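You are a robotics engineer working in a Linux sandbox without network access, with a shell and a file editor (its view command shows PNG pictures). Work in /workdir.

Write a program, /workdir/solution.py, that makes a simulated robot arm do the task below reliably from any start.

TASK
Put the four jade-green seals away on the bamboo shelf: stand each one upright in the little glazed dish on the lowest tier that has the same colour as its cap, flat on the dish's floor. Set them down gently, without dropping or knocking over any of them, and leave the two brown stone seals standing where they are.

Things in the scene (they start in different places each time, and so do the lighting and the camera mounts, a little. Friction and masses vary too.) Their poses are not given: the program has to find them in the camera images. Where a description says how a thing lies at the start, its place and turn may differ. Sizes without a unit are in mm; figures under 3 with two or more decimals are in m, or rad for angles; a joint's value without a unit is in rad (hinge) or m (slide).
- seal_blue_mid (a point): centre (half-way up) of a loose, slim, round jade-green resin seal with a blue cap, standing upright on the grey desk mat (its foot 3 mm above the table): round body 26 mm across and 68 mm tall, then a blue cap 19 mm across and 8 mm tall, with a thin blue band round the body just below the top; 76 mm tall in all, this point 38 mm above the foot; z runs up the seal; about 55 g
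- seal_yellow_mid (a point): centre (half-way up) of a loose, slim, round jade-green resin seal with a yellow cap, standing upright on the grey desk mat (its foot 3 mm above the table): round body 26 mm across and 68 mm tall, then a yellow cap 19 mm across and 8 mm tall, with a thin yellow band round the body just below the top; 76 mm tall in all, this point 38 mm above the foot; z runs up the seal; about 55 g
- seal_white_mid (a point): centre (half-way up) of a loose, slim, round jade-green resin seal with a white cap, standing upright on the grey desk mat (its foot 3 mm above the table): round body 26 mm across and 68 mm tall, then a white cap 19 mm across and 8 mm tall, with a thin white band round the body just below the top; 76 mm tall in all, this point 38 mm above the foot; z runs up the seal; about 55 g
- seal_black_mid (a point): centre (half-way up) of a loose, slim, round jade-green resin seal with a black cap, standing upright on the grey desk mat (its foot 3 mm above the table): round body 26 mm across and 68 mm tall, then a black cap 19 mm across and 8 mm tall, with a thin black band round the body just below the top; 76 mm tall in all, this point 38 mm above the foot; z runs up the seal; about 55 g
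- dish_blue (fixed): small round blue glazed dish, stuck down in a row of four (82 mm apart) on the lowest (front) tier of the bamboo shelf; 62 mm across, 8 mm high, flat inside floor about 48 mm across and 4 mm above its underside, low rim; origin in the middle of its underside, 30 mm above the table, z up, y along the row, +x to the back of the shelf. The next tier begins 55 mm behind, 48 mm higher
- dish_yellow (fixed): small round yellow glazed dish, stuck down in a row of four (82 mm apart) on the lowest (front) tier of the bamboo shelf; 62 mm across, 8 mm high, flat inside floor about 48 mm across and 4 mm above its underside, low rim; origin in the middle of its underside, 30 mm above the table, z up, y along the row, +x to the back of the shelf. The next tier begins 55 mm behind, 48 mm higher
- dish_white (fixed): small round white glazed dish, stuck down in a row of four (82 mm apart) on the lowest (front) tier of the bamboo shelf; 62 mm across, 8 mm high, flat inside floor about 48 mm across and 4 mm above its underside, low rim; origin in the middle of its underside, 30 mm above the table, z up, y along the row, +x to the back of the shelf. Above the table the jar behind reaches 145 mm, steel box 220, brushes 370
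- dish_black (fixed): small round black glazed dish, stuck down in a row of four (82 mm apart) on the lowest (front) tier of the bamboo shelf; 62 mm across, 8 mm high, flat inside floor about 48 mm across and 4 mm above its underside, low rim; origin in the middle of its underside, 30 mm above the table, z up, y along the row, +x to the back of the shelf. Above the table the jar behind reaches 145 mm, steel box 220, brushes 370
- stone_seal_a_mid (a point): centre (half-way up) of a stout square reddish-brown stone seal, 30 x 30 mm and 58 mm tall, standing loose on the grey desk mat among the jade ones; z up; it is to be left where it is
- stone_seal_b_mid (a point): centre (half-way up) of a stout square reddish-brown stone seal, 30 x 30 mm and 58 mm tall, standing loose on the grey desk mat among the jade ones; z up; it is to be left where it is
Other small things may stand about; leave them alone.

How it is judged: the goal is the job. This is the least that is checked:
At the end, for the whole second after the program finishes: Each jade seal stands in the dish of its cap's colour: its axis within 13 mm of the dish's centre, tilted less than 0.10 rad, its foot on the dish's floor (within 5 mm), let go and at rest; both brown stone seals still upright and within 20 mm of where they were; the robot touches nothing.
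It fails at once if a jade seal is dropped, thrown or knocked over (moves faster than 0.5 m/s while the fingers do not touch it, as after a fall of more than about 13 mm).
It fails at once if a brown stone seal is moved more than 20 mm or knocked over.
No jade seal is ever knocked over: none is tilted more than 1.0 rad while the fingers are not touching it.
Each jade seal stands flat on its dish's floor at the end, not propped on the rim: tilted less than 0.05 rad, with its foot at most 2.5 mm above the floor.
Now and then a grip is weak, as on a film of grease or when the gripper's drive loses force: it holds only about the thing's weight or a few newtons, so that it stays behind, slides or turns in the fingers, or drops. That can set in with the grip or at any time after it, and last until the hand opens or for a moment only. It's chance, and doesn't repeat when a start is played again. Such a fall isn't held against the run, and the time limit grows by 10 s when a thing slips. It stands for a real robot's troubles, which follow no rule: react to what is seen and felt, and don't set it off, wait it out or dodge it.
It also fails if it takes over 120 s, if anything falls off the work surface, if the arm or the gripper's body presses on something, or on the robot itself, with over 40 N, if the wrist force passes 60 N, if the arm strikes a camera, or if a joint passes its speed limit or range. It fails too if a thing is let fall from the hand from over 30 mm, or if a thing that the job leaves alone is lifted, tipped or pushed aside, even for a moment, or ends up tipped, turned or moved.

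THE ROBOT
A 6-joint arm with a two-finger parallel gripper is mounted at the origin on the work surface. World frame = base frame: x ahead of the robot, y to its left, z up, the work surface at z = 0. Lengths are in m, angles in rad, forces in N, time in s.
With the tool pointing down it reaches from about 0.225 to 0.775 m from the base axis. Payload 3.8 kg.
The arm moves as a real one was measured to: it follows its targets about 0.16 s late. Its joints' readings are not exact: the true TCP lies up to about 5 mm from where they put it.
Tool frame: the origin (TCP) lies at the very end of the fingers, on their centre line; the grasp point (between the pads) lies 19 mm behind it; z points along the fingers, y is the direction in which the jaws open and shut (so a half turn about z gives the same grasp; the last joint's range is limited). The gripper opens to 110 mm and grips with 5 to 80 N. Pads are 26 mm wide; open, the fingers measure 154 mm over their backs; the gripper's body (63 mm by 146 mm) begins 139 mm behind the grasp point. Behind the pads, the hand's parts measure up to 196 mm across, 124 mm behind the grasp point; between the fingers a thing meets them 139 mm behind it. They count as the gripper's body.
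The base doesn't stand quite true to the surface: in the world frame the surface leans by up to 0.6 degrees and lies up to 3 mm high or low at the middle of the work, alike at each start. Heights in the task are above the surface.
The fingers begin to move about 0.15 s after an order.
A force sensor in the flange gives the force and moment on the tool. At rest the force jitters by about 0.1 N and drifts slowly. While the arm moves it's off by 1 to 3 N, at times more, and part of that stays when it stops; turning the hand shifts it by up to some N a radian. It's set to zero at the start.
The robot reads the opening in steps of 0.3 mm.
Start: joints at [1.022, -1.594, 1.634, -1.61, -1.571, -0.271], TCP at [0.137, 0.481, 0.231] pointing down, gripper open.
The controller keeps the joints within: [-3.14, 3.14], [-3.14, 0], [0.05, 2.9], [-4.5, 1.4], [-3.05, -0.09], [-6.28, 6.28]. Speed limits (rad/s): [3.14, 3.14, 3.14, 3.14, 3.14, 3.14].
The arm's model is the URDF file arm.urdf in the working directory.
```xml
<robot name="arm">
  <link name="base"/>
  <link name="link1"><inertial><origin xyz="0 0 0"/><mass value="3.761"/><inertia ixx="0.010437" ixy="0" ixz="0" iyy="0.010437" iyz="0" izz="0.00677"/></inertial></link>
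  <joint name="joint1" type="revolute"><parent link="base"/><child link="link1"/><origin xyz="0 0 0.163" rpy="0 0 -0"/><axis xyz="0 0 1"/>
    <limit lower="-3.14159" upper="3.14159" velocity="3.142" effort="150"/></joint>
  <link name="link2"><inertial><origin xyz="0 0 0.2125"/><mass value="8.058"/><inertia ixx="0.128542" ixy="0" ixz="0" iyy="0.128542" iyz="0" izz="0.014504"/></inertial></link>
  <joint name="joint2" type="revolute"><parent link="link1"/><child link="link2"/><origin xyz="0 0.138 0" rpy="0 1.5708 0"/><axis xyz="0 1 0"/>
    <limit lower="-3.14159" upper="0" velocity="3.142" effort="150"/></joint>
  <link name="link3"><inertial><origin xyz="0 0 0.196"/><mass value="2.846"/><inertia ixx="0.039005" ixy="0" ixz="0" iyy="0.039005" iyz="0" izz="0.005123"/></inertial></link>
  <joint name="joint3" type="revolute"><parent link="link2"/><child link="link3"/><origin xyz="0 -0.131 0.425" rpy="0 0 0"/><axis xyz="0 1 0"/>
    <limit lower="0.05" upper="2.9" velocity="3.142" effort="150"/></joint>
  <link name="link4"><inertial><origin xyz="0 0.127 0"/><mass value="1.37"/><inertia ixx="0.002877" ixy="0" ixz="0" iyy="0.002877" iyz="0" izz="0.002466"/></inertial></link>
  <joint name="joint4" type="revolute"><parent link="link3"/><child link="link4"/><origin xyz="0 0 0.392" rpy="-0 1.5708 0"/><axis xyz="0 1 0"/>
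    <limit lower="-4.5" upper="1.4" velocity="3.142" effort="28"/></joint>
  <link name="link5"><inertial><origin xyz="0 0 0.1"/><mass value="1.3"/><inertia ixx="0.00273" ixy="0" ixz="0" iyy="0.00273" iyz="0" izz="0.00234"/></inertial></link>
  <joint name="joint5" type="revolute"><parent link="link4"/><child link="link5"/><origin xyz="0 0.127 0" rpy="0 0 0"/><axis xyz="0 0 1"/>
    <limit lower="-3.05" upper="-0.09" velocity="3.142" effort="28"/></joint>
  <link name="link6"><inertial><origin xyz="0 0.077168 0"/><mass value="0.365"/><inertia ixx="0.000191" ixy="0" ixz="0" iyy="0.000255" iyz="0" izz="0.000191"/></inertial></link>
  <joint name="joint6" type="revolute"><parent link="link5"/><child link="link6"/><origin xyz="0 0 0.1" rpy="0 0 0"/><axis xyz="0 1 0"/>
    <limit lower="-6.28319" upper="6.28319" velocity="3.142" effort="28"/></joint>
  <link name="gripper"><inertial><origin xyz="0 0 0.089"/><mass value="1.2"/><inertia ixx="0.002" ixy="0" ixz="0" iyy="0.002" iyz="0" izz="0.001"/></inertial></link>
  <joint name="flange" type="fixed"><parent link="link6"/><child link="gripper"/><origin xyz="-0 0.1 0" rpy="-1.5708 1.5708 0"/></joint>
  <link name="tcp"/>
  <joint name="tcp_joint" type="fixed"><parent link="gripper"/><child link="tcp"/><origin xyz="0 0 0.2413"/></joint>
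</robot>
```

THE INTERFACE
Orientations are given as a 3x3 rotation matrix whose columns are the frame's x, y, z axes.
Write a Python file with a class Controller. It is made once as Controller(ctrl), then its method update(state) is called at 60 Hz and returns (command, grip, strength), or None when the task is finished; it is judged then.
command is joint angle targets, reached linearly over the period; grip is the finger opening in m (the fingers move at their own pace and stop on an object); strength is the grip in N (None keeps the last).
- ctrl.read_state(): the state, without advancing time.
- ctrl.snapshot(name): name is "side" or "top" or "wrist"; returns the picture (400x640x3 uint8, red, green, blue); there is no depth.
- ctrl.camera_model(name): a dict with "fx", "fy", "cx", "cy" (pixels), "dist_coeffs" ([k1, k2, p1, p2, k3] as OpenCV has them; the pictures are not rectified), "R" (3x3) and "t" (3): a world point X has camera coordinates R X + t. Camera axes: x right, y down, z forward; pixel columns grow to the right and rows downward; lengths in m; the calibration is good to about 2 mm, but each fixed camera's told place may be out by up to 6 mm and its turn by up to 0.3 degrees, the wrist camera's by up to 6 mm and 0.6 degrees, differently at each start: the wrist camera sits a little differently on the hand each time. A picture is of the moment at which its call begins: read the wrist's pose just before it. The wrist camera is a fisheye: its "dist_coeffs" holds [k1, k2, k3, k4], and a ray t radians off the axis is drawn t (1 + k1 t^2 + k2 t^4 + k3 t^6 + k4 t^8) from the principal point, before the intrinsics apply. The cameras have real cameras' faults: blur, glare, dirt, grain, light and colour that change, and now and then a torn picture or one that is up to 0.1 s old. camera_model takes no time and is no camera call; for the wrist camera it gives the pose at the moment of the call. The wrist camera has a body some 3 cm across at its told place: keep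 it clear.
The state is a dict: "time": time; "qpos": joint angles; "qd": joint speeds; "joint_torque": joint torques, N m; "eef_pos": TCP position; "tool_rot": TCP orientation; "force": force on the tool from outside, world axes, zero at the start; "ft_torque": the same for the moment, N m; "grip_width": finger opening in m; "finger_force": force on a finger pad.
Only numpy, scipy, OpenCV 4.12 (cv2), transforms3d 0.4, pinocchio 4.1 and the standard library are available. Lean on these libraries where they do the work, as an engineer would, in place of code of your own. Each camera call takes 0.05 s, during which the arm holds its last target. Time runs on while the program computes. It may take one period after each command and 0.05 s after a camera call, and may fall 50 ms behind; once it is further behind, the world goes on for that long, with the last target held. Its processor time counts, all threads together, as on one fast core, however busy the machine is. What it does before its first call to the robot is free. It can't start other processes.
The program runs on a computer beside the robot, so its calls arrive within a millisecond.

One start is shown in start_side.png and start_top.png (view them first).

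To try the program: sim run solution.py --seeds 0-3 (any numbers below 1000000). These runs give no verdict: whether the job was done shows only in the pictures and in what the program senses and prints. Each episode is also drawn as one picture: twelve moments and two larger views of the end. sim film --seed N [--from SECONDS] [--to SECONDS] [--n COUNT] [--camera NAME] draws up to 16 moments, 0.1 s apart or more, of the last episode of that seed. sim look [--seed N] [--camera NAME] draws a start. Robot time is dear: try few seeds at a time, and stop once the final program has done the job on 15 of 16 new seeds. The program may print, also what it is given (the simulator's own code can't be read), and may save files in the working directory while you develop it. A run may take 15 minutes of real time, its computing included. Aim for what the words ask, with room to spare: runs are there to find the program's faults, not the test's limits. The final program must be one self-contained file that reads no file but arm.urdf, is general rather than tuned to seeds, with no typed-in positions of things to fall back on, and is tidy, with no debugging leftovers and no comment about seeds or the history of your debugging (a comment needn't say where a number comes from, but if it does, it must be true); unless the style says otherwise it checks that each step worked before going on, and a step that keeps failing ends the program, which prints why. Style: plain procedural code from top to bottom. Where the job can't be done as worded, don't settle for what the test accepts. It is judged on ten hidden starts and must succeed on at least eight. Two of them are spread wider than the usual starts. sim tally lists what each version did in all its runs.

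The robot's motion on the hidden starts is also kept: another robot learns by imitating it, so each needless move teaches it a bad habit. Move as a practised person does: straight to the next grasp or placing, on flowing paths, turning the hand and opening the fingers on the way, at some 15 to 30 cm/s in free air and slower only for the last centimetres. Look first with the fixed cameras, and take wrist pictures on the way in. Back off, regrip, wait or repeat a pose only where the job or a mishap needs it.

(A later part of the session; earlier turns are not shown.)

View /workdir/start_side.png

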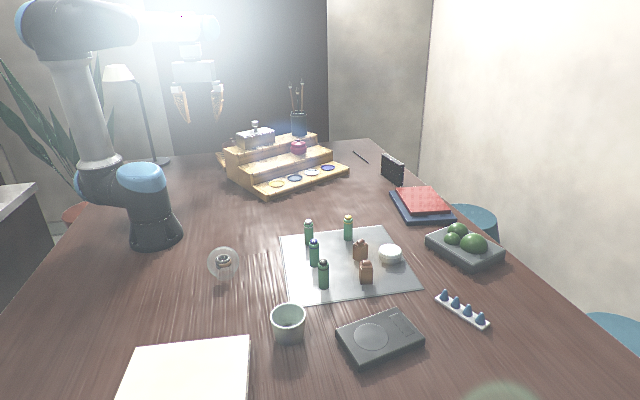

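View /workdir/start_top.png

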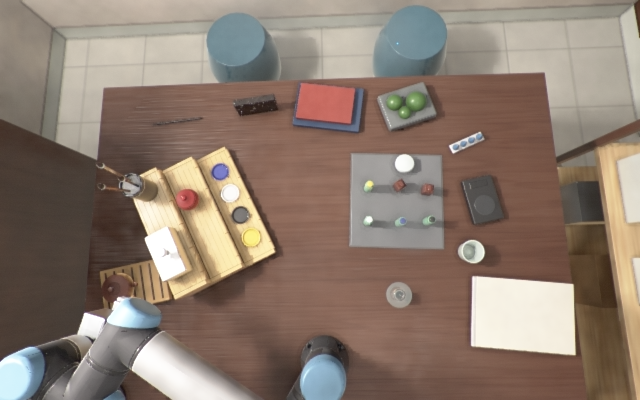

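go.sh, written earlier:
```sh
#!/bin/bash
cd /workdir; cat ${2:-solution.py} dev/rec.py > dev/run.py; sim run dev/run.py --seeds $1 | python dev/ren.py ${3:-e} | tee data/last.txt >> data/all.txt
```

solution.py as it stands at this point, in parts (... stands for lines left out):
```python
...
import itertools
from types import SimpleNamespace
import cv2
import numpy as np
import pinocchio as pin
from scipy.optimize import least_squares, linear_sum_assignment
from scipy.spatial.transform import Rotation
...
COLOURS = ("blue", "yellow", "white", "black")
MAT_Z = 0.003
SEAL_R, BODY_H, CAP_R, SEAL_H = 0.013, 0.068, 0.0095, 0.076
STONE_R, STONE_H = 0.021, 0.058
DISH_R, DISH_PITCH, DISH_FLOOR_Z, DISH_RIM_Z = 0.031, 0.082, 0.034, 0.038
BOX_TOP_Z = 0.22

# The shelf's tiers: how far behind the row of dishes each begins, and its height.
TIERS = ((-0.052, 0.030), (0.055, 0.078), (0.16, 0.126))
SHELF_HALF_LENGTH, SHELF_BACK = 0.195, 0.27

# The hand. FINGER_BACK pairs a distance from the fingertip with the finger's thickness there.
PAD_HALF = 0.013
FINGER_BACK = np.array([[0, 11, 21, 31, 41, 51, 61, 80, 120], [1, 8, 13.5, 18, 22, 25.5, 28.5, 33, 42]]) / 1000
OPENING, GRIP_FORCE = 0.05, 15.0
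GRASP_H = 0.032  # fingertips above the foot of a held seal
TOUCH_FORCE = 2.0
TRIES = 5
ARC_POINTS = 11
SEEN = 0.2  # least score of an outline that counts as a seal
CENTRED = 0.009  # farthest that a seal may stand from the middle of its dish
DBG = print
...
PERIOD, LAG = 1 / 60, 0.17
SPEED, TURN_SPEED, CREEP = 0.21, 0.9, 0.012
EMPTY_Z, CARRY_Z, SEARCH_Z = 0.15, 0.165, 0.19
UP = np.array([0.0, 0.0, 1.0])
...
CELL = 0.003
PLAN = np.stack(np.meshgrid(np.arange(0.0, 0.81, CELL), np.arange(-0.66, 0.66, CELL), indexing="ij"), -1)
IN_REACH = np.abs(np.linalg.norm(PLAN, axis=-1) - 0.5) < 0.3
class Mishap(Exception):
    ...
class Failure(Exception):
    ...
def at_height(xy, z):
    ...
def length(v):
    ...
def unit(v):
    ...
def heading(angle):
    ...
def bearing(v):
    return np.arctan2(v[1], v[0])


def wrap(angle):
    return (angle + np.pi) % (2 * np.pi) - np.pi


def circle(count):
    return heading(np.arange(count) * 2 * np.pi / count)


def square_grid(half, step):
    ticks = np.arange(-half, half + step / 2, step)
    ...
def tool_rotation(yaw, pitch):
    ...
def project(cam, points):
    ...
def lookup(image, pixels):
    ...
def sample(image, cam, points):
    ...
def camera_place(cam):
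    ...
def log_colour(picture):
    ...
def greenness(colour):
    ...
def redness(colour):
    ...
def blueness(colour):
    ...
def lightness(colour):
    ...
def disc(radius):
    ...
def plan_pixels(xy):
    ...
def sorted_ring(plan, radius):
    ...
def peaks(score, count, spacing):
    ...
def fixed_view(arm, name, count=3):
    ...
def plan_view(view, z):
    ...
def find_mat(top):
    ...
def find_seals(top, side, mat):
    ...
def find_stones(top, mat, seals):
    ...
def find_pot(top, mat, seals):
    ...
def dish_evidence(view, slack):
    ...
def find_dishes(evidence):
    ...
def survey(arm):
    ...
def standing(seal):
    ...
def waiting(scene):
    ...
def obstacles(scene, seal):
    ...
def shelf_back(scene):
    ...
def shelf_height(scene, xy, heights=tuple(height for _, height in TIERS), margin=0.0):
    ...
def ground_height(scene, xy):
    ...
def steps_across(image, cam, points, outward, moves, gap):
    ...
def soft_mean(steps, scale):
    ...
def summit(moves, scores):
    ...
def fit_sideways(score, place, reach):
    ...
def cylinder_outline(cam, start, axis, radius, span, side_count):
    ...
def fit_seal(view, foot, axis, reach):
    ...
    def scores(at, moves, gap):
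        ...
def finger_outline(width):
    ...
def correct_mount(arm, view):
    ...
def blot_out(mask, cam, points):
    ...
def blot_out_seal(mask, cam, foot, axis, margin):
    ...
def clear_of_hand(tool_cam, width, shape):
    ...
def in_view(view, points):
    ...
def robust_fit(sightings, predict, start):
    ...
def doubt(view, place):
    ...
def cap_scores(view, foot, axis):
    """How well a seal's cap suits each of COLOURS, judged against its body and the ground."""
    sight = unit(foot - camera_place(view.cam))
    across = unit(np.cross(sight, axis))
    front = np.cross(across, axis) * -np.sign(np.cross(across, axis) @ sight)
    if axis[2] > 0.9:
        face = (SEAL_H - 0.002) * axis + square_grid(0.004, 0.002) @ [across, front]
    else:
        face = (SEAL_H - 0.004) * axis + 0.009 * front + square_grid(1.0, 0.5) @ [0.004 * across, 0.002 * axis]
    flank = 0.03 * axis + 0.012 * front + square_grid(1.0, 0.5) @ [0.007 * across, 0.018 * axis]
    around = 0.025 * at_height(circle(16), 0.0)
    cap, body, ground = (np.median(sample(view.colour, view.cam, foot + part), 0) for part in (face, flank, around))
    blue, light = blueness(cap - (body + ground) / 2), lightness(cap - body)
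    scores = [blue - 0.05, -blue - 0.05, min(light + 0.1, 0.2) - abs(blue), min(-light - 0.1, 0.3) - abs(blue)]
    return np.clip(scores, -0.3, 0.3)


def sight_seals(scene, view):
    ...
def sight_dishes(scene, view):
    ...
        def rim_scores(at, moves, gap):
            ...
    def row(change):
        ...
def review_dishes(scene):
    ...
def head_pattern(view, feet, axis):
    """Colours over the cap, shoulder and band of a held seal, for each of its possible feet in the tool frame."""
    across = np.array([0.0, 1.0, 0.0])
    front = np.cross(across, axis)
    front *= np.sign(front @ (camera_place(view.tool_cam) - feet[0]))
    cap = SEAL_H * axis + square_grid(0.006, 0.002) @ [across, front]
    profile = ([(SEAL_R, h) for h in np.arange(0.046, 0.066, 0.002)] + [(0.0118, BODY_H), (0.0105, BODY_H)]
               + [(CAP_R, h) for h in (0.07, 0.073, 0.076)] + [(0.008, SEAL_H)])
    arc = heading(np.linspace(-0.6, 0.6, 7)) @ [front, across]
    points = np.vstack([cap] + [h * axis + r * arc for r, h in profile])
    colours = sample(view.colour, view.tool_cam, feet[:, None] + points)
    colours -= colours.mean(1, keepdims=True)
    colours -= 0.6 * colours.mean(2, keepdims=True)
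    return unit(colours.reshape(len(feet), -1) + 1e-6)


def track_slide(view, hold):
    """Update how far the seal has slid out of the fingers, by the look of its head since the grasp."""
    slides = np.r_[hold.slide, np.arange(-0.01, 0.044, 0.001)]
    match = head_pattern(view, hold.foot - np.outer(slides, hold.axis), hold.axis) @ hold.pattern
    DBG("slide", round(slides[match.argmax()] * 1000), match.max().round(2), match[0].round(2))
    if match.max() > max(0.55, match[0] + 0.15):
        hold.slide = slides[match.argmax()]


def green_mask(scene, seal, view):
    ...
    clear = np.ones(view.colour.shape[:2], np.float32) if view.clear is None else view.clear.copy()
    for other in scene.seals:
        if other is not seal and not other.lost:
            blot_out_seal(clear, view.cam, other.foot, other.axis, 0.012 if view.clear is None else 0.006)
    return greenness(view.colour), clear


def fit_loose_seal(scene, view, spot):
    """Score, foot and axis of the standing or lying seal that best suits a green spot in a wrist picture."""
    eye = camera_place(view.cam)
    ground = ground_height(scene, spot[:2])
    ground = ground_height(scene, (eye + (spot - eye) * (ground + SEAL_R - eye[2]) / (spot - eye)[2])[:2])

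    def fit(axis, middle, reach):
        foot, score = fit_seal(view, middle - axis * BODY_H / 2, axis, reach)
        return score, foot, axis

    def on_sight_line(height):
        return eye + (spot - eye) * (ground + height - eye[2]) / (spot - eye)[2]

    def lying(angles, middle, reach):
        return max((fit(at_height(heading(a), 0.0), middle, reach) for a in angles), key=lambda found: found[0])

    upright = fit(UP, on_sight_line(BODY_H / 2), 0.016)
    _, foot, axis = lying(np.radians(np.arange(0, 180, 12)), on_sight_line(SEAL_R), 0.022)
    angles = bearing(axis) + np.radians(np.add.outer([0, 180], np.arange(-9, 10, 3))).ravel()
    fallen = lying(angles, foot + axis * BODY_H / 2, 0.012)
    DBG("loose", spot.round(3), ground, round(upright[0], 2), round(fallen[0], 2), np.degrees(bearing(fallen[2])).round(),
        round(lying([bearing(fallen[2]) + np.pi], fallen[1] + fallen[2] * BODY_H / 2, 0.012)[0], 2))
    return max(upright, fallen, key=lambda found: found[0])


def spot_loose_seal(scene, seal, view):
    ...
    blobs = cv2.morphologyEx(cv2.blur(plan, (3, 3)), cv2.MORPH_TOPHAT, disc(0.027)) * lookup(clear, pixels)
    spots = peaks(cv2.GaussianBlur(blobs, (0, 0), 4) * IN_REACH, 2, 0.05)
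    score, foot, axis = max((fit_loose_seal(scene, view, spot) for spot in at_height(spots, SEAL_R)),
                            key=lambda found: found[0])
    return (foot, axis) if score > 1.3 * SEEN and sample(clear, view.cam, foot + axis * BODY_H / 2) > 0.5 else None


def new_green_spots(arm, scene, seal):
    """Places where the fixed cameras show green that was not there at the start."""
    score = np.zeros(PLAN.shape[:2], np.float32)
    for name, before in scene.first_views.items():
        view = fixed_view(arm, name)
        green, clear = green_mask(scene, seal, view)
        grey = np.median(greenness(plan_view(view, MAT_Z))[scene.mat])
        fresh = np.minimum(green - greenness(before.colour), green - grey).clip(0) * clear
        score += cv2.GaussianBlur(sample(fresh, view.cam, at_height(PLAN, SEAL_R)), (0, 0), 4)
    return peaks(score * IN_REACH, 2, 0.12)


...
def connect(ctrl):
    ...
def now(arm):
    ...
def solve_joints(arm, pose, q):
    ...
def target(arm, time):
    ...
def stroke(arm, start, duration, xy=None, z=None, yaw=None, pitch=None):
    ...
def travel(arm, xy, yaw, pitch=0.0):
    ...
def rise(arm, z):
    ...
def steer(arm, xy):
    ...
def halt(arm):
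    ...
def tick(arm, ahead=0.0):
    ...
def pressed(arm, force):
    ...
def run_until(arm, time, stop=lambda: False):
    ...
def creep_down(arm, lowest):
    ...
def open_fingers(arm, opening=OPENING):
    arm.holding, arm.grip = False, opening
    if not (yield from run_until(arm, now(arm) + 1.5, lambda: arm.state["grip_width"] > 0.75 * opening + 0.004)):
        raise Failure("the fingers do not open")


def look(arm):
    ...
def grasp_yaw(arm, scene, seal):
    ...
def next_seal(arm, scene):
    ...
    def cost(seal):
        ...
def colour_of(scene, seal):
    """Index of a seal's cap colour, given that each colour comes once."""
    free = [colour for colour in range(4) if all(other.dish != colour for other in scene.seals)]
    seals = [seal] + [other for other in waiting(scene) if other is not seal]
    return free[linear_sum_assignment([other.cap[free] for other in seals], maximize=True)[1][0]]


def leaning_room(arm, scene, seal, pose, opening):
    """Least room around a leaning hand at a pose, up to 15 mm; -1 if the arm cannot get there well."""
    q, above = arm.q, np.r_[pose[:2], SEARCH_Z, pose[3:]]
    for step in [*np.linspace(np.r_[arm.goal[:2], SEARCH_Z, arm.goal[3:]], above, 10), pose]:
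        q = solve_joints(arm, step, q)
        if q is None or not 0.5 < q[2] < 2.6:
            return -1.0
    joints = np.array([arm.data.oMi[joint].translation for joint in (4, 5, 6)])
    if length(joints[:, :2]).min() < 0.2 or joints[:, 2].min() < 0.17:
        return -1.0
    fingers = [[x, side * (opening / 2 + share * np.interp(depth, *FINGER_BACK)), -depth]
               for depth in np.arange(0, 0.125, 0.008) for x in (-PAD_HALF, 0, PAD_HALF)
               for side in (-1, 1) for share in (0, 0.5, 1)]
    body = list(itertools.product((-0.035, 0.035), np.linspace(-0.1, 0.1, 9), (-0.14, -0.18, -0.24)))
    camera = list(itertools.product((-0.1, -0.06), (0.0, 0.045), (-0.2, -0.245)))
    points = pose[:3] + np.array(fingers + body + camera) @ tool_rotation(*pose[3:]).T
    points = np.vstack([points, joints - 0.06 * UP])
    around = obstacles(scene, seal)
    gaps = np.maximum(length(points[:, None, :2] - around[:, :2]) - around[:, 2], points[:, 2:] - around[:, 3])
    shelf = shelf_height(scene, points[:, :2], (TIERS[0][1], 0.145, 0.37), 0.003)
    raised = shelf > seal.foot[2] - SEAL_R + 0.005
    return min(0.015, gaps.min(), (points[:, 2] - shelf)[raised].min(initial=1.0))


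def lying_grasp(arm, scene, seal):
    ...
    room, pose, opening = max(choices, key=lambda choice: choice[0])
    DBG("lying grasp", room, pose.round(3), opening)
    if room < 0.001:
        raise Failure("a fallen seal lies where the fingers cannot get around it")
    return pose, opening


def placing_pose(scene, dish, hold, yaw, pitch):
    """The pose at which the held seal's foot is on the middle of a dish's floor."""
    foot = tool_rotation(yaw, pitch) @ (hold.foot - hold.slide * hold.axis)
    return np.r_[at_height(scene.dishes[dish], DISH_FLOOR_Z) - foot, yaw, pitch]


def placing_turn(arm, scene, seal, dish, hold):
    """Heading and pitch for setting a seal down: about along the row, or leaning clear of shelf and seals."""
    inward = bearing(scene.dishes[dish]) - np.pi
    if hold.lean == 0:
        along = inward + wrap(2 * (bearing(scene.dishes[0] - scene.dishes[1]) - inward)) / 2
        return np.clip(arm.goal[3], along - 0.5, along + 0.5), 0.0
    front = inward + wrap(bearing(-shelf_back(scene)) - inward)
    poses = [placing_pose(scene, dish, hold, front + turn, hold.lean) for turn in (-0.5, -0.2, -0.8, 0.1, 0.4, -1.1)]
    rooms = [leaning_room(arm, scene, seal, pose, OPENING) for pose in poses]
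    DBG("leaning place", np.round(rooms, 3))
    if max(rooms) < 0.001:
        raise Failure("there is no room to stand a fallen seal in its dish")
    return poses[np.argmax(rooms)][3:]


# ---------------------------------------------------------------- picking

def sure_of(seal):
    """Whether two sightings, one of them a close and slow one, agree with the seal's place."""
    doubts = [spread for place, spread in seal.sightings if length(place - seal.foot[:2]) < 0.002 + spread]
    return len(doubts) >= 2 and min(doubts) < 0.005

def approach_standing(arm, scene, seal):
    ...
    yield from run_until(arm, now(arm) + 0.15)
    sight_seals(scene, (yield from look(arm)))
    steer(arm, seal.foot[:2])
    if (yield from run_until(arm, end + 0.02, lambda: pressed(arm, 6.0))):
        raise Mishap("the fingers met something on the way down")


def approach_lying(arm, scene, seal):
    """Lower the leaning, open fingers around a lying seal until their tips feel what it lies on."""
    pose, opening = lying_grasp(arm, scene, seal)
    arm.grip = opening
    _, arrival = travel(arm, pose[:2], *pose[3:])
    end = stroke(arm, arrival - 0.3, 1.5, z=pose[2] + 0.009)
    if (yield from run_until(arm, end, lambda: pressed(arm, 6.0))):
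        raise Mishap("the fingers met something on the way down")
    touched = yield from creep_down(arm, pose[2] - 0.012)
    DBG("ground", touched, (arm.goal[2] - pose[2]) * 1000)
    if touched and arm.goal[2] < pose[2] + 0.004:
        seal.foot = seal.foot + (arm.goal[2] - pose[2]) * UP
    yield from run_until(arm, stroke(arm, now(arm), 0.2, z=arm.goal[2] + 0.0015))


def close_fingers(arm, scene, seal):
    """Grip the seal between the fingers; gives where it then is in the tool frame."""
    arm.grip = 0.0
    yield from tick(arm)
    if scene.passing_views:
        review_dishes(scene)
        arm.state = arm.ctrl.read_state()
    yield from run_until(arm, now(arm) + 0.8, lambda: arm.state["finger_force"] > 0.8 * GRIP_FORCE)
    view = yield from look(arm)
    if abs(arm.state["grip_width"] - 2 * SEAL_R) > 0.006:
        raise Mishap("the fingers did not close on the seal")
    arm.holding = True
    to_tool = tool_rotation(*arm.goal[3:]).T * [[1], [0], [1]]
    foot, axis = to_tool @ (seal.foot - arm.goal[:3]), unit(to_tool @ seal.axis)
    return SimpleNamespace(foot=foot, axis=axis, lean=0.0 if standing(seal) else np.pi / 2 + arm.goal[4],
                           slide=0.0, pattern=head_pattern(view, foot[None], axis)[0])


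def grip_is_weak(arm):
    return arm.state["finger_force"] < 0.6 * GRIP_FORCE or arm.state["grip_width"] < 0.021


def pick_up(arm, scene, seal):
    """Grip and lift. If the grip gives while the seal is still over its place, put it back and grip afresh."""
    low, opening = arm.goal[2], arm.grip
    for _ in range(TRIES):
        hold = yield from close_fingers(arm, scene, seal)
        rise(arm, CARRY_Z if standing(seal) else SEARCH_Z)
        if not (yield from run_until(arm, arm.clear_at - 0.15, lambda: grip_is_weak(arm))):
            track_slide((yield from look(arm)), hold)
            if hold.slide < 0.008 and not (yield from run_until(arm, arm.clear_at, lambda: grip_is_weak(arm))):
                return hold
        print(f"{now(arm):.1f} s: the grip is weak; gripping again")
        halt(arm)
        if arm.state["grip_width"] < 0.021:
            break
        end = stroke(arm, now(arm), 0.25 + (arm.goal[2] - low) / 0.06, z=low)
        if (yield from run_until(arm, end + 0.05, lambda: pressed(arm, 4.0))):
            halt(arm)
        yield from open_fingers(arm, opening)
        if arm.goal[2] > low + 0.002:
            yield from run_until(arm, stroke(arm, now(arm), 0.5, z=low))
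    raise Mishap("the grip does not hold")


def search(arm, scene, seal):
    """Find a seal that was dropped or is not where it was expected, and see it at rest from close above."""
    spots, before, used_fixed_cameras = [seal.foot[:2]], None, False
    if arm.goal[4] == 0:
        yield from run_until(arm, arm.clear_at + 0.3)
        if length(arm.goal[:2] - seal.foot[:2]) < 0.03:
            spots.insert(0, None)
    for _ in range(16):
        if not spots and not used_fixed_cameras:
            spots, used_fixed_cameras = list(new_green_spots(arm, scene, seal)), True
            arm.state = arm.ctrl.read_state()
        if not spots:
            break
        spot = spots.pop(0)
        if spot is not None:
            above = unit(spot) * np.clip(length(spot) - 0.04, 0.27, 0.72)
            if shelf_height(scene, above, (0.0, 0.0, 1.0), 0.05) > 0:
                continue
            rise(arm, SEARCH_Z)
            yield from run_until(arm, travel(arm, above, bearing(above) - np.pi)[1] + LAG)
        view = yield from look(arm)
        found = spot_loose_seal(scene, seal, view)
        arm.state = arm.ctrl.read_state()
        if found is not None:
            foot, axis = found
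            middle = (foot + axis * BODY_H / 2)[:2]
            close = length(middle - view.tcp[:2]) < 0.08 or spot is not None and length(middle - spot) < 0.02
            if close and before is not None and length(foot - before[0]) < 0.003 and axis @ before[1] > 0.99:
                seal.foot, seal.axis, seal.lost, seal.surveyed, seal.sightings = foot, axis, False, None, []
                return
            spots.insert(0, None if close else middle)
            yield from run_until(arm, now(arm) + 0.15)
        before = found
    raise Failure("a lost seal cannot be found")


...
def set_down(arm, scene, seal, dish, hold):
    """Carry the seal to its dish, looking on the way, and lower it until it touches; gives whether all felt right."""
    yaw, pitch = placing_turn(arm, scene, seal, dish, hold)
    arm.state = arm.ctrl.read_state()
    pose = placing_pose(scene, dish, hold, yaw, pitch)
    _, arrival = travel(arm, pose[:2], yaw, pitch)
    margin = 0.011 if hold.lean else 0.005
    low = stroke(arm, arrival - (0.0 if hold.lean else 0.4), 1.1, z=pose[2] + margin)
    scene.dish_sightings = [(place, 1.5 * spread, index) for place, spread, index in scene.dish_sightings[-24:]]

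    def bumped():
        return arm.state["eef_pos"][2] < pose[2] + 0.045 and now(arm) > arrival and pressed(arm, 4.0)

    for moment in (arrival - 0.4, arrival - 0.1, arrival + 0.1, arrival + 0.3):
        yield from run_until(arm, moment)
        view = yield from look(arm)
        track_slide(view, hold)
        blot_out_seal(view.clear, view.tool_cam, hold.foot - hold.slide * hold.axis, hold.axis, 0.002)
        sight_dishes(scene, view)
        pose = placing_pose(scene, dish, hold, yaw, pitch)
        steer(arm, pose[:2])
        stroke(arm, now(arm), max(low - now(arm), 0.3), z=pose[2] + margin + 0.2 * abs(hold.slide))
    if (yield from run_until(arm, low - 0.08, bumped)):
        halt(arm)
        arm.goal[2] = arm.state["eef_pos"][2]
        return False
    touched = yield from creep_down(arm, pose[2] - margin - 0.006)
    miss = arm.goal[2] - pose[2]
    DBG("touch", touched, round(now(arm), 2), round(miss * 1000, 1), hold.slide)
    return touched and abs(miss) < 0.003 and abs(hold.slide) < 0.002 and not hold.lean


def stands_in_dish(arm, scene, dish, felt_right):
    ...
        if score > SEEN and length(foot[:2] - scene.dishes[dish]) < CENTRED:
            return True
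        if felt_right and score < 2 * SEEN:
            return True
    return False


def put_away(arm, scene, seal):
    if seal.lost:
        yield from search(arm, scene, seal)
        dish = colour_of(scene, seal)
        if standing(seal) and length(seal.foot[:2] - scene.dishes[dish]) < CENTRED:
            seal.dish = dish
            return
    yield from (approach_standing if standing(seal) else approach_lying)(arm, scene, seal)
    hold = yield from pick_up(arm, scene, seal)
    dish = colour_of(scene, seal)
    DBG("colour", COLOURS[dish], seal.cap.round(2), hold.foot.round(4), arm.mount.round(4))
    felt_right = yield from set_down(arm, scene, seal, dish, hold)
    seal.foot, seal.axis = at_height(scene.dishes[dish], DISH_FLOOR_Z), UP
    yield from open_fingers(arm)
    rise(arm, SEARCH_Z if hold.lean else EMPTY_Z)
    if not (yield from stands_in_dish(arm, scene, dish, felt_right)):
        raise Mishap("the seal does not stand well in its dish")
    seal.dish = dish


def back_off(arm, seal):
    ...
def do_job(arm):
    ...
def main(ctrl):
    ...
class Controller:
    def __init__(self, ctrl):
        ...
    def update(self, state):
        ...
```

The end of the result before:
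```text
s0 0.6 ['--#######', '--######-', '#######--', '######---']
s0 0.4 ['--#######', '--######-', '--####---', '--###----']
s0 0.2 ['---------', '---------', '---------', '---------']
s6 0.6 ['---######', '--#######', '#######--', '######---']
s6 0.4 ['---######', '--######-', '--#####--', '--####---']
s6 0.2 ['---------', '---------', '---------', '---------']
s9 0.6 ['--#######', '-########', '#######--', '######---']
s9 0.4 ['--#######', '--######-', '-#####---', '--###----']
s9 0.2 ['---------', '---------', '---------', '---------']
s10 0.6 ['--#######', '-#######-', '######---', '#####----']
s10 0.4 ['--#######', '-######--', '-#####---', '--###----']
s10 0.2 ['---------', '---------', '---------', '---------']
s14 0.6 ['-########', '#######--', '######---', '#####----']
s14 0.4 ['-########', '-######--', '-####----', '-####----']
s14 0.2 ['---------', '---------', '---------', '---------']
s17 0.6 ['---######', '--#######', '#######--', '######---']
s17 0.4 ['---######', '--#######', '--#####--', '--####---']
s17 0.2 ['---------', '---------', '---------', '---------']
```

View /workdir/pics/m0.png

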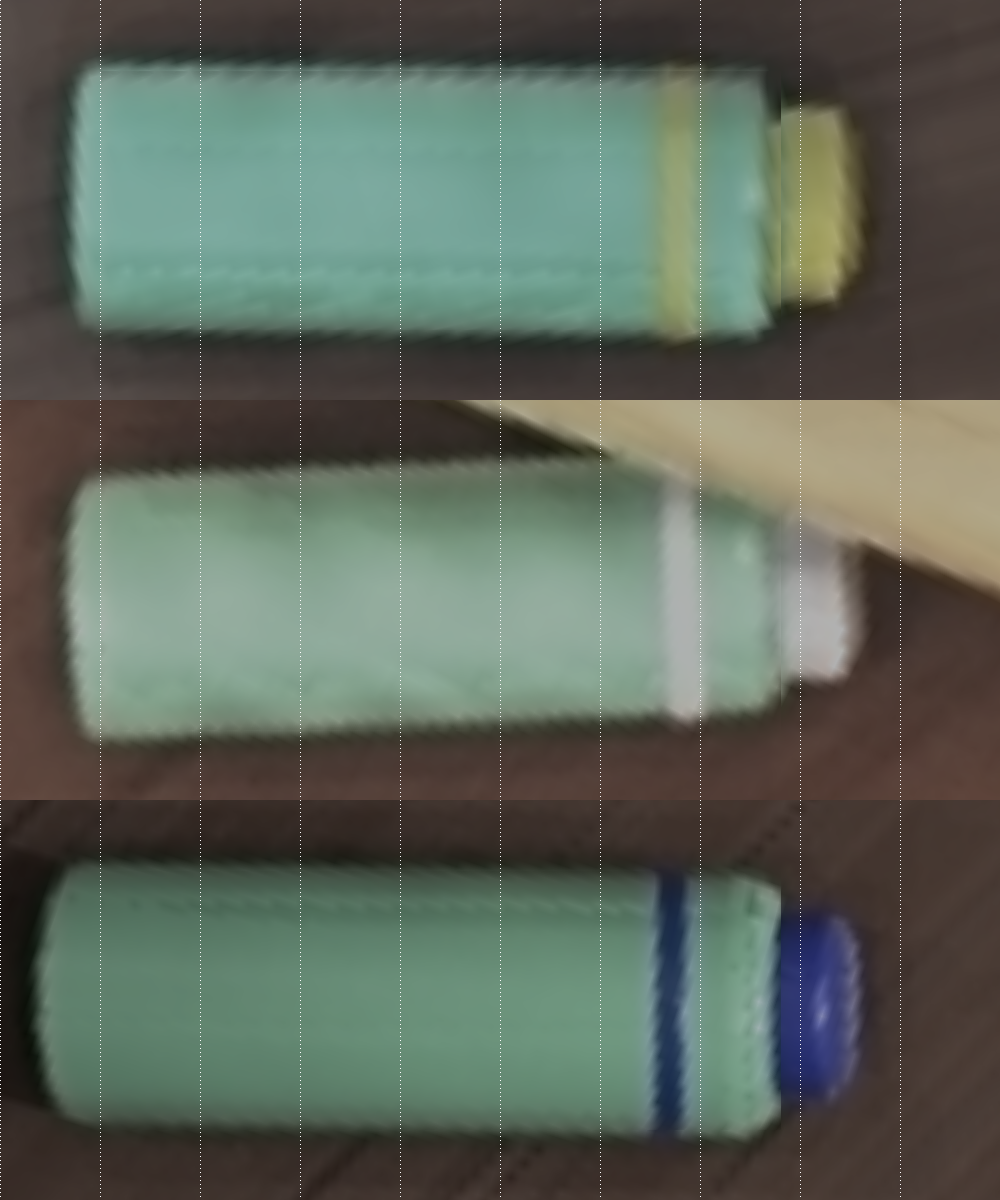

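```bash
cd /workdir; python - <<'E'
s=open('/workdir/solution.py').read()
def rep(a,b):
    global s
    assert a in s,a
    s=s.replace(a,b)
def between(a,b,new):
    global s
    i=s.index(a);j=s.index(b,i); s=s[:i]+new+s[j:]
between("def fit_loose_seal","def new_green_spots",'''def band_strength(view, foot, axis):
    """How clearly a lying seal shows its coloured band at the end taken for the top."""
    across = np.outer(np.linspace(-0.006, 0.006, 5), np.cross(axis, UP))
    line = foot + 0.012 * UP + np.outer(np.arange(0.049, 0.067, 0.001), axis)
    profile = sample(view.colour, view.cam, line[:, None] + across).mean(1)
    return np.minimum(length(profile[4:-4] - profile[:-8]), length(profile[4:-4] - profile[8:])).max()


def green_overlap(view, green, clear, foot, axis):
    """Correlation between a seal's silhouette and the green around it."""
    outside = np.ones_like(clear)
    blot_out(outside, view.cam, cylinder_outline(view.cam, foot, axis, SEAL_R, BODY_H, 2)[0])
    pixels = project(view.cam, foot + axis * BODY_H / 2 + at_height(square_grid(0.054, 0.002), 0.0))
    pixels = pixels[lookup(clear, pixels) > 0.5]
    if len(pixels) < 500:
        return 0.0
    seen, expected = lookup(green, pixels), 1 - lookup(outside, pixels)
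    seen = seen.clip(*np.percentile(seen, [75, 95]))
    return float(np.mean((seen - seen.mean()) * expected) / (seen.std() * expected.std() + 1e-9))


def loose_seal_fits(scene, view, spot):
    """Foot, score and axis of the standing and of the lying seal that best suit a green spot in a wrist picture."""
    eye = camera_place(view.cam)

    def on_sight_line(z):
        return eye + (spot - eye) * (z - eye[2]) / (spot - eye)[2]

    def lying(angles, middle, reach):
        fits = [(*fit_seal(view, middle - axis * BODY_H / 2, axis, reach), axis) for axis in at_height(heading(angles), 0.0)]
        return max(fits, key=lambda fit: fit[1])

    ground = ground_height(scene, on_sight_line(DISH_FLOOR_Z + SEAL_R)[:2])
    upright = (*fit_seal(view, on_sight_line(ground + BODY_H / 2) - UP * BODY_H / 2, UP, 0.016), UP)
    foot, _, axis = lying(np.radians(np.arange(0, 180, 12)), on_sight_line(ground + SEAL_R), 0.022)
    ways = [lying(bearing(way) + np.radians(np.arange(-9, 10, 3)), foot + axis * BODY_H / 2, 0.014) for way in (axis, -axis)]
    DBG("ways", [(round(w[1], 2), round(band_strength(view, w[0], w[2]), 2)) for w in ways])
    return [upright, max(ways, key=lambda fit: fit[1] + 2 * band_strength(view, fit[0], fit[2]))]


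def spot_loose_seal(scene, seal, view):
    """Foot and axis of a seal in a wrist picture that is none of the other seals, or None."""
    green, clear = green_mask(scene, seal, view)
    pixels = project(view.cam, at_height(PLAN, SEAL_R))
    blobs = cv2.morphologyEx(cv2.blur(lookup(green, pixels), (3, 3)), cv2.MORPH_TOPHAT, disc(0.027))
    spots = peaks(cv2.GaussianBlur(blobs * lookup(clear, pixels), (0, 0), 4) * IN_REACH, 2, 0.05)
    best, found = 0.0, None
    for spot in at_height(spots, SEAL_R):
        for foot, score, axis in loose_seal_fits(scene, view, spot):
            overlap = green_overlap(view, green, clear, foot, axis)
            DBG("loose", foot.round(3), axis.round(2), round(score, 2), round(overlap, 2))
            if score > SEEN and overlap > 0.35 and score + overlap > best:
                best, found = score + overlap, (foot, axis)
    return found


''')
between("def leaning_room","def placing_pose",'''def hand_room(arm, scene, seal, pose, opening, ground):
    """Least room around the hand at a pose over some ground, up to 12 mm; -1 if the arm cannot get there well."""
    q, above = arm.q, np.r_[pose[:2], SEARCH_Z, pose[3:]]
    for step in [*np.linspace(np.r_[arm.goal[:2], SEARCH_Z, arm.goal[3:]], above, 6), pose]:
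        q = solve_joints(arm, step, q)
        if q is None or not 0.5 < q[2] < 2.6:
            return -1.0
    wrist = np.array([arm.data.oMi[joint].translation for joint in (4, 5, 6)])
    if length(wrist[:, :2]).min() < 0.2 or wrist[:, 2].min() < 0.17:
        return -1.0
    depth, x, side, share = np.array(np.meshgrid(np.arange(0, 0.125, 0.006), [-PAD_HALF, 0, PAD_HALF], [-1, 1],
                                                 [0, 0.5, 1])).reshape(4, -1)
    fingers = np.stack([x, side * (opening / 2 + share * np.interp(depth, *FINGER_BACK)), -depth], 1)
    body = list(itertools.product((-0.035, 0.035), np.linspace(-0.1, 0.1, 9), (-0.14, -0.18, -0.24)))
    camera = list(itertools.product((-0.1, -0.06), (0.0, 0.045), (-0.2, -0.245)))
    points = np.vstack([pose[:3] + np.vstack([fingers, body, camera]) @ tool_rotation(*pose[3:]).T, wrist - 0.06 * UP])
    around = obstacles(scene, seal)
    room = np.maximum(length(points[:, None, :2] - around[:, :2]) - around[:, 2], points[:, 2:] - around[:, 3]).min()
    for margin in (0.012, 0.009, 0.006, 0.003, 0.0):
        shelf = shelf_height(scene, points[:, :2], SHELF_LOADED, margin)
        if np.any((shelf > ground + 0.01) & (shelf + margin > points[:, 2])):
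            room = min(room, margin - 0.003)
    return min(room, 0.012)


def nearest_turn(angle, to, period=2 * np.pi):
    """The equivalent of an angle that is nearest to another."""
    return to + (angle - to + period / 2) % period - period / 2


def roomiest(arm, scene, seal, grasps):
    """Room, pose and opening of the first (pose, opening) among those with the most room; the tips touch the ground."""
    rated = [(hand_room(arm, scene, seal, pose, opening, pose[2]), pose, opening) for pose, opening in grasps]
    return max(rated, key=lambda choice: round(choice[0] / 0.003))


def leaning_grasps(foot, axis):
    """Grasps of a lying seal with the hand leaning over the cap, so that a quarter turn stands the seal up."""
    yaw = nearest_turn(bearing(-axis), bearing(foot) - np.pi)
    return [(np.r_[foot + along * axis + (PAD_HALF * np.sin(lean) - SEAL_R) * UP, yaw, -lean], opening)
            for opening, lean, along in itertools.product((OPENING, 0.038), (0.6, 0.4), (0.036, 0.024, 0.048))]


def upright_grasps(foot, axis):
    """Grasps of a lying seal from straight above: across the body, or from end to end."""
    inward, base = bearing(foot) - np.pi, foot - SEAL_R * UP
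    across = [(np.r_[base + along * axis, nearest_turn(bearing(axis), inward, np.pi), 0.0], 0.04)
              for along in (0.036, 0.022, 0.05, 0.01, 0.058)]
    endwise = [(np.r_[base + axis * SEAL_H / 2 + aside * np.cross(axis, UP),
                      nearest_turn(bearing(axis) + np.pi / 2, inward, np.pi), 0.0], SEAL_H + 0.018)
               for aside in (0.0, 0.005, -0.005, 0.009, -0.009)]
    return across + endwise


def open_spot(arm, scene, seal):
    """Foot and axis for laying a seal down between mat and shelf, where a leaning hand can take it."""
    mat, row = scene.things[:2, :2].mean(0), scene.dishes.mean(0)
    way = unit(row - mat)
    spots = (np.linspace(mat, row, 25)[:, None] + np.outer(np.linspace(-0.08, 0.08, 9), [way[1], -way[0]])).reshape(-1, 2)
    around = obstacles(scene, seal)
    room = np.minimum((length(spots[:, None] - around[:, :2]) - around[:, 2]).min(1),
                      (row - spots) @ shelf_back(scene) + TIERS[0][0])
    for index in np.argsort(0.15 * length(spots - seal.foot[:2]) - room.clip(0, 0.08))[:40:4]:
        for turn in (0.0, -0.7, 0.7, -1.4):
            axis = at_height(heading(bearing(spots[index]) + turn), 0.0)
            foot = at_height(spots[index], ground_height(scene, spots[index]) + SEAL_R) - axis * SEAL_H / 2
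            if room[index] > 0.05 and roomiest(arm, scene, seal, leaning_grasps(foot, axis)[:1])[0] > 0.01:
                return foot, axis
    raise Failure("there is no open place to which a fallen seal could be moved")


''')
between("    if hold.lean == 0:","# ---------------------------------------------------------------- picking",'''    if hold.lean == 0:
        along = nearest_turn(bearing(scene.dishes[0] - scene.dishes[1]), inward, np.pi)
        return np.clip(arm.goal[3], along - 0.5, along + 0.5), 0.0
    front = nearest_turn(bearing(-shelf_back(scene)), inward)
    poses = [placing_pose(scene, dish, hold, front + turn, hold.lean) for turn in (-0.3, 0.0, -0.6, 0.3, 0.6, -0.9)]
    rooms = [hand_room(arm, scene, seal, pose, OPENING, DISH_FLOOR_Z) for pose in poses]
    DBG("leaning place", np.round(rooms, 3))
    if max(rooms) < 0.001:
        raise Failure("there is no room to stand a fallen seal in its dish")
    return poses[np.argmax(rooms)][3:]


''')
between("def wrap(","def circle(",'''def nearest_turn(angle, to, period=2 * np.pi):
    """The equivalent of an angle that is nearest to another."""
    return to + (angle - to + period / 2) % period - period / 2


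''')
i=s.rindex("def nearest_turn"); s=s[:i]+s[s.index("def roomiest"):]
rep("SHELF_HALF_LENGTH, SHELF_BACK = 0.195, 0.27\n","SHELF_LOADED = (0.030, 0.145, 0.37)  # the tiers' heights with the jar and the brushes\nSHELF_HALF_LENGTH, SHELF_BACK = 0.195, 0.27\n")
rep('''def approach_lying(arm, scene, seal):
    """Lower the leaning, open fingers around a lying seal until their tips feel what it lies on."""
    pose, opening = lying_grasp(arm, scene, seal)
    arm.grip = opening
''','''def approach_lying(arm, seal, pose, opening):
    """Lower the open fingers around a lying seal until their tips feel what it lies on."""
    arm.grip, arm.state = opening, arm.ctrl.read_state()
    rise(arm, SEARCH_Z)
''')
rep('''    arm.grip = 0.0
    yield from tick(arm)
''','''    rotation = tool_rotation(*arm.goal[3:])
    width = SEAL_H if abs(rotation[:, 1] @ seal.axis) > 0.7 else 2 * SEAL_R
    arm.grip = 0.0
    yield from tick(arm)
''')
between('''    if abs(arm.state["grip_width"] - 2 * SEAL_R)''',"def pick_up",'''    if abs(arm.state["grip_width"] - width) > 0.007:
        raise Mishap("the fingers did not close on the seal")
    arm.holding = True
    axis = rotation.T @ seal.axis
    foot = rotation.T @ (seal.foot - arm.goal[:3]) * [1, 0, 1] - [0, axis[1] * SEAL_H / 2, 0]
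    return SimpleNamespace(foot=foot, axis=axis, lean=0.0 if standing(seal) else np.pi / 2 + arm.goal[4], slide=0.0,
                           pattern=head_pattern(view, foot[None], axis)[0] if standing(seal) else None)


def grip_is_weak(arm):
    return arm.state["finger_force"] < 0.6 * GRIP_FORCE or arm.state["grip_width"] < 0.021


''')
rep('''    slides = np.r_[hold.slide''','''    if hold.pattern is None:
        return
    slides = np.r_[hold.slide''')
rep('''    front = np.cross(across, axis)
    front *= np.sign(front @ (camera_place(view.tool_cam) - feet[0]))
''','''    front = np.array([-1.0, 0.0, 0.0])
''')
rep("margin = 0.011 if","margin = 0.016 if")
rep("def put_away(",'''def move_into_the_open(arm, scene, seal):
    """Lift a fallen seal from a tight place and lay it where there is room to lean the hand."""
    room, pose, opening = roomiest(arm, scene, seal, upright_grasps(seal.foot, seal.axis))
    DBG("tight", room, pose.round(3), opening)
    if room < -0.001:
        raise Failure("a fallen seal lies where the fingers cannot get around it")
    foot, axis = open_spot(arm, scene, seal)
    yield from approach_lying(arm, seal, pose, opening)
    hold = yield from pick_up(arm, scene, seal)
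    yaw = nearest_turn(pose[3] + bearing(axis) - bearing(seal.axis), bearing(foot) - np.pi)
    tip = foot - tool_rotation(yaw, 0.0) @ hold.foot
    _, arrival = travel(arm, tip[:2], yaw)
    yield from run_until(arm, stroke(arm, arrival - 0.3, 1.3, z=tip[2] + 0.008))
    yield from creep_down(arm, tip[2] - 0.008)
    yield from open_fingers(arm, opening)
    seal.foot, seal.axis = foot, axis
    rise(arm, SEARCH_Z)
    yield from run_until(arm, arm.clear_at)
    arm.grip = OPENING
    yield from search(arm, scene, seal)


def take_fallen(arm, scene, seal):
    """Bring the leaning hand around a lying seal."""
    room, pose, opening = roomiest(arm, scene, seal, leaning_grasps(seal.foot, seal.axis))
    if room < 0.005:
        yield from move_into_the_open(arm, scene, seal)
        room, pose, opening = roomiest(arm, scene, seal, leaning_grasps(seal.foot, seal.axis))
    DBG("lying grasp", room, pose.round(3), opening)
    if standing(seal) or room < 0.005:
        raise Mishap("a fallen seal does not lie as it was put")
    yield from approach_lying(arm, seal, pose, opening)


def put_away(''')
rep("(approach_standing if standing(seal) else approach_lying)","(approach_standing if standing(seal) else take_fallen)")
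rep('''arm.state["grip_width"] > 0.75 * opening + 0.004''','''arm.state["grip_width"] > opening - 0.008''')
rep('''close = length(middle - view.tcp[:2]) < 0.08 or''','''close = length(middle - camera_place(view.cam)[:2]) < 0.11 or''')
rep("if length(arm.goal[:2] - seal.foot[:2]) < 0.03:","if length(arm.goal[:2] - seal.foot[:2]) < 0.05:")
open('/workdir/solution.py','w').write(s)
E
cat solution.py dev/drop.py > dev/sd.py; dev/go.sh 7,8,10,14 dev/sd.py d; grep -v -E "^    (seal|dish|slide -?[01] |colour)" data/last.txt
```

```text
seed 7: ran (41.85 s, 0.65 s of it while the program computed)
  peaks (forces smoothed over 0.04 s; joint_speed as a share of its limit): {'wrist_N': 18.96, 'joint_speed': 0.44}
  printed:
    TEST DROP at 6.95
    placed [-2.7 -1.1] 0.32
    8.0 s: the white seal stands in its dish
    touch True 14.67 0.7 0.0
    placed [ 0.5 -0.2] 0.48
    15.3 s: the black seal stands in its dish
    touch True 22.78 0.9 0.0
    placed [ 0.1 -0.2] 0.41
    23.4 s: the blue seal stands in its dish
    TEST DROP at 28.99
    29.4 s: the seal slipped out of the fingers
    ways [(np.float32(0.56), np.float32(0.24)), (np.float32(0.48), np.float32(0.01))]
    loose [0.532 0.031 0.   ] [0. 0. 1.] 0.32 0.39
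    loose [ 0.491 -0.014  0.013] [0.67 0.74 0.  ] 0.56 0.96
    ways [(np.float32(0.24), np.float32(0.01)), (np.float32(0.12), np.float32(0.14))]
    loose [ 0.441 -0.014  0.003] [0. 0. 1.] 0.08 0.03
    loose [ 0.432 -0.002  0.016] [-0.45 -0.89  0.  ] 0.12 -0.0
    ways [(np.float32(0.56), np.float32(0.23)), (np.float32(0.49), np.float32(0.01))]
    loose [ 0.52   0.019 -0.   ] [0. 0. 1.] 0.4 0.59
    loose [ 0.491 -0.014  0.013] [0.67 0.74 0.  ] 0.56 0.96
    ways [(np.float32(0.22), np.float32(0.0)), (np.float32(0.1), np.float32(0.05))]
    loose [ 0.442 -0.015  0.003] [0. 0. 1.] 0.08 -0.05
    loose [ 0.399 -0.066  0.016] [0.26 0.97 0.  ] 0.22 0.06
    lying grasp 0.012 [ 0.515  0.013  0.007 -2.304 -0.6  ] 0.05
    ground True 0.1625246196212335
    leaning place [ 0.012  0.012 -0.     0.012  0.001 -0.007]
    touch True 39.32 6.5 0.0
    placed [1.3 7.9] 0.32
    40.0 s: the yellow seal stands in its dish
seed 8: ran (59.78 s, 1.24 s of it while the program computed)
  peaks (forces smoothed over 0.04 s; joint_speed as a share of its limit): {'wrist_N': 11.32, 'joint_speed': 0.6}
  printed:
    TEST DROP at 6.52
    slide 10 0.69 0.37
    7.0 s: the seal slipped out of the fingers
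    ways [(np.float32(0.22), np.float32(0.43)), (np.float32(0.25), np.float32(0.08))]
    loose [0.521 0.258 0.03 ] [0. 0. 1.] 0.26 0.81
    loose [0.518 0.241 0.043] [-0.89  0.45  0.  ] 0.22 0.49
    ways [(np.float32(0.14), np.float32(0.02)), (np.float32(0.11), np.float32(0.02))]
    loose [ 0.372 -0.107  0.003] [0. 0. 1.] 0.16 -0.21
    loose [ 0.295 -0.139  0.016] [1.   0.05 0.  ] 0.14 0.01
    ways [(np.float32(0.53), np.float32(0.26)), (np.float32(0.43), np.float32(0.06))]
    loose [0.596 0.226 0.   ] [0. 0. 1.] 0.2 0.64
    loose [0.594 0.199 0.013] [0.45 0.89 0.  ] 0.53 0.93
    ways [(np.float32(0.14), np.float32(0.25)), (np.float32(0.04), np.float32(0.01))]
    loose [ 0.378 -0.09   0.003] [0. 0. 1.] 0.12 -0.07
    loose [ 0.295 -0.151  0.016] [0.99 0.16 0.  ] 0.14 -0.06
    ways [(np.float32(0.3), np.float32(0.01)), (np.float32(0.4), np.float32(0.02))]
    loose [0.769 0.114 0.   ] [0. 0. 1.] 0.18 0.46
    loose [0.806 0.15  0.013] [-0.63 -0.78  0.  ] 0.4 0.94
    ways [(np.float32(0.24), np.float32(0.16)), (np.float32(0.12), np.float32(0.07))]
    loose [0.771 0.094 0.   ] [0. 0. 1.] 0.07 0.19
    loose [0.785 0.029 0.013] [0.16 0.99 0.  ] 0.24 0.16
    ways [(np.float32(0.59), np.float32(0.23)), (np.float32(0.52), np.float32(0.02))]
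    loose [ 0.801  0.147 -0.   ] [0. 0. 1.] 0.33 0.38
    loose [0.765 0.101 0.013] [0.63 0.78 0.  ] 0.59 0.95
    ways [(np.float32(0.26), np.float32(0.02)), (np.float32(0.17), np.float32(0.03))]
    loose [ 0.763 -0.088 -0.   ] [0. 0. 1.] 0.31 0.56
    loose [ 0.811 -0.137  0.013] [-0.93  0.36  0.  ] 0.26 0.57
    ways [(np.float32(0.6), np.float32(0.23)), (np.float32(0.53), np.float32(0.01))]
    loose [ 0.774  0.113 -0.   ] [0. 0. 1.] 0.44 0.59
    loose [0.765 0.101 0.013] [0.63 0.78 0.  ] 0.6 0.95
    ways [(np.float32(0.26), np.float32(0.02)), (np.float32(0.15), np.float32(0.04))]
    loose [ 0.763 -0.088 -0.   ] [0. 0. 1.] 0.31 0.56
    loose [ 0.812 -0.135  0.013] [-0.95  0.31  0.  ] 0.26 0.58
    tight 0.012 [ 0.788  0.129  0.    -2.251  0.   ] 0.04
    ground True 2.759249765278216
    ways [(np.float32(0.72), np.float32(0.18)), (np.float32(0.53), np.float32(0.03))]
    loose [0.546 0.093 0.   ] [0. 0. 1.] 0.45 0.72
    loose [0.522 0.088 0.013] [0.99 0.16 0.  ] 0.72 0.95
    ways [(np.float32(0.24), np.float32(0.01)), (np.float32(0.2), np.float32(0.04))]
    loose [ 0.761 -0.106  0.   ] [0. 0. 1.] 0.07 0.54
    loose [ 0.754 -0.119  0.013] [ 0.99 -0.16  0.  ] 0.2 0.61
    ways [(np.float32(0.67), np.float32(0.21)), (np.float32(0.54), np.float32(0.02))]
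    loose [ 0.545  0.093 -0.   ] [0. 0. 1.] 0.46 0.7
    loose [0.522 0.088 0.013] [0.99 0.16 0.  ] 0.67 0.95
    ways [(np.float32(0.25), np.float32(0.01)), (np.float32(0.23), np.float32(0.02))]
    loose [ 0.762 -0.091 -0.   ] [0. 0. 1.] 0.05 0.54
    loose [ 0.816 -0.129  0.013] [-0.99  0.16  0.  ] 0.25 0.59
    lying grasp 0.012 [ 0.557  0.094  0.007 -2.985 -0.6  ] 0.05
    ground True -0.636029508968624
    leaning place [0.012 0.012 0.012 0.012 0.012 0.012]
    touch True 27.27 6.3 0.0
    placed [0.7 2.3] 0.34
    28.0 s: the white seal stands in its dish
    TEST DROP at 32.99
    33.4 s: the seal slipped out of the fingers
    ways [(np.float32(0.25), np.float32(0.18)), (np.float32(0.15), np.float32(0.02))]
    loose [ 0.496  0.033 -0.   ] [0. 0. 1.] 0.72 0.69
    loose [ 0.463 -0.02   0.013] [0.54 0.84 0.  ] 0.25 0.45
    ways [(np.float32(0.19), np.float32(0.02)), (np.float32(0.14), np.float32(0.05))]
    loose [0.375 0.167 0.03 ] [0. 0. 1.] 0.15 0.25
    loose [0.355 0.119 0.043] [0.16 0.99 0.  ] 0.19 0.29
    ways [(np.float32(0.29), np.float32(0.19)), (np.float32(0.16), np.float32(0.01))]
    loose [ 0.496  0.033 -0.   ] [0. 0. 1.] 0.74 0.74
    loose [ 0.474 -0.025  0.013] [0.36 0.93 0.  ] 0.29 0.51
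    ways [(np.float32(0.19), np.float32(0.01)), (np.float32(0.14), np.float32(0.05))]
    loose [0.375 0.166 0.03 ] [0. 0. 1.] 0.14 0.34
    loose [0.351 0.186 0.043] [-0.05 -1.    0.  ] 0.14 0.26
    touch True 40.19 0.9 0.0
    placed [ 0.6 -1. ] 0.39
    40.8 s: the black seal stands in its dish
    touch True 48.11 1.0 0.0
    placed [ 0.9 -0.8] 0.4
    48.8 s: the blue seal stands in its dish
    touch True 57.33 1.5 0.0
    placed [-2.5 -1.5] 0.5
    58.0 s: the yellow seal stands in its dish
seed 10: ran (39.33 s, 0.47 s of it while the program computed)
  peaks (forces smoothed over 0.04 s; joint_speed as a share of its limit): {'wrist_N': 17.18, 'joint_speed': 0.44}
  printed:
    TEST DROP at 6.1
    slide 4 0.92 0.83
    placed [-1.2 -1. ] 0.4
    7.1 s: the blue seal stands in its dish
    touch True 12.55 0.7 0.0
    placed [-0.4 -0.4] 0.46
    13.2 s: the black seal stands in its dish
    touch True 20.4 0.9 0.0
    placed [-4.8 -1.1] 0.38
    21.1 s: the white seal stands in its dish
    TEST DROP at 26.15
    26.6 s: the seal slipped out of the fingers
    ways [(np.float32(0.57), np.float32(0.25)), (np.float32(0.52), np.float32(0.01))]
    loose [ 0.468 -0.072  0.003] [0. 0. 1.] 0.2 0.58
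    loose [ 0.444 -0.107  0.016] [0.5  0.87 0.  ] 0.57 0.96
    ways [(np.float32(0.2), np.float32(0.16)), (np.float32(0.16), np.float32(0.05))]
    loose [0.464 0.078 0.03 ] [0. 0. 1.] 0.09 -0.06
    loose [0.463 0.06  0.043] [-0.21  0.98  0.  ] 0.2 -0.05
    ways [(np.float32(0.56), np.float32(0.23)), (np.float32(0.51), np.float32(0.02))]
    loose [ 0.468 -0.072  0.003] [0. 0. 1.] 0.19 0.59
    loose [ 0.444 -0.107  0.016] [0.5  0.87 0.  ] 0.56 0.96
    ways [(np.float32(0.21), np.float32(0.18)), (np.float32(0.16), np.float32(0.07))]
    loose [0.458 0.073 0.03 ] [0. 0. 1.] 0.11 -0.07
    loose [0.463 0.06  0.043] [-0.21  0.98  0.  ] 0.21 -0.09
    lying grasp 0.012 [ 0.462 -0.076  0.01  -2.094 -0.6  ] 0.05
    ground True -0.05740426996774135
    leaning place [ 0.012  0.012  0.002  0.012  0.001 -0.009]
    touch True 36.8 7.1 0.0
    placed [-0.2  2.7] 0.43
    37.5 s: the yellow seal stands in its dish
seed 14: ran (49.62 s, 0.62 s of it while the program computed)
  peaks (forces smoothed over 0.04 s; joint_speed as a share of its limit): {'wrist_N': 11.47, 'joint_speed': 0.45}
  printed:
    touch True 8.57 1.1 0.0
    placed [-4.5 -2.5] 0.45
    9.2 s: the white seal stands in its dish
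    TEST DROP at 14.21
    14.7 s: the seal slipped out of the fingers
    ways [(np.float32(0.2), np.float32(0.16)), (np.float32(0.18), np.float32(0.01))]
    loose [ 0.54  -0.209  0.003] [0. 0. 1.] 0.54 0.97
    loose [ 0.52  -0.257  0.016] [0.36 0.93 0.  ] 0.2 0.65
    ways [(np.float32(0.28), np.float32(0.13)), (np.float32(0.16), np.float32(0.24))]
    loose [ 0.643 -0.116  0.003] [0. 0. 1.] 0.06 0.1
    loose [ 0.658 -0.1    0.016] [-0.45 -0.89  0.  ] 0.16 -0.04
    ways [(np.float32(0.2), np.float32(0.16)), (np.float32(0.17), np.float32(0.01))]
    loose [ 0.54  -0.209  0.003] [0. 0. 1.] 0.55 0.97
    loose [ 0.52  -0.256  0.016] [0.41 0.91 0.  ] 0.2 0.65
    ways [(np.float32(0.07), np.float32(0.25)), (np.float32(0.07), np.float32(0.56))]
    loose [0.513 0.176 0.03 ] [0. 0. 1.] 0.12 -0.14
    loose [0.492 0.223 0.043] [ 0.63 -0.78  0.  ] 0.07 -0.09
    touch True 22.65 -6.4 0.0
    placed [-1.  -0.6] 0.52
    23.3 s: the yellow seal stands in its dish
    TEST DROP at 28.11
    28.6 s: the seal slipped out of the fingers
    ways [(np.float32(0.2), np.float32(0.33)), (np.float32(0.12), np.float32(0.03))]
    loose [ 0.498 -0.159  0.003] [0. 0. 1.] 0.61 0.68
    loose [ 0.456 -0.19   0.016] [0.81 0.59 0.  ] 0.2 0.51
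    ways [(np.float32(0.14), np.float32(0.04)), (np.float32(0.14), np.float32(0.15))]
    loose [0.581 0.191 0.03 ] [0. 0. 1.] 0.1 0.2
    loose [0.626 0.245 0.043] [-0.87 -0.5   0.  ] 0.14 0.52
    ways [(np.float32(0.21), np.float32(0.38)), (np.float32(0.14), np.float32(0.09))]
    loose [ 0.497 -0.159  0.003] [0. 0. 1.] 0.61 0.68
    loose [ 0.468 -0.201  0.016] [0.54 0.84 0.  ] 0.21 0.5
    ways [(np.float32(0.12), np.float32(0.05)), (np.float32(0.14), np.float32(0.03))]
    loose [0.579 0.189 0.03 ] [0. 0. 1.] 0.1 0.17
    loose [0.571 0.213 0.043] [0.87 0.5  0.  ] 0.12 0.57
    touch True 36.72 1.3 0.0
    placed [-1.6 -1. ] 0.44
    37.4 s: the blue seal stands in its dish
    41.9 s: the grip is weak; gripping again
    touch True 47.17 0.9 0.0
    placed [-3.8 -1.5] 0.49
    47.8 s: the black seal stands in its dish
seed 7 drawn, picture: /workdir/pics/film_47_7.png
seed 8 drawn, picture: /workdir/pics/film_47_8.png
seed 10 drawn, picture: /workdir/pics/film_47_10.png
seed 14 drawn, picture: /workdir/pics/film_47_14.png
4 run
```

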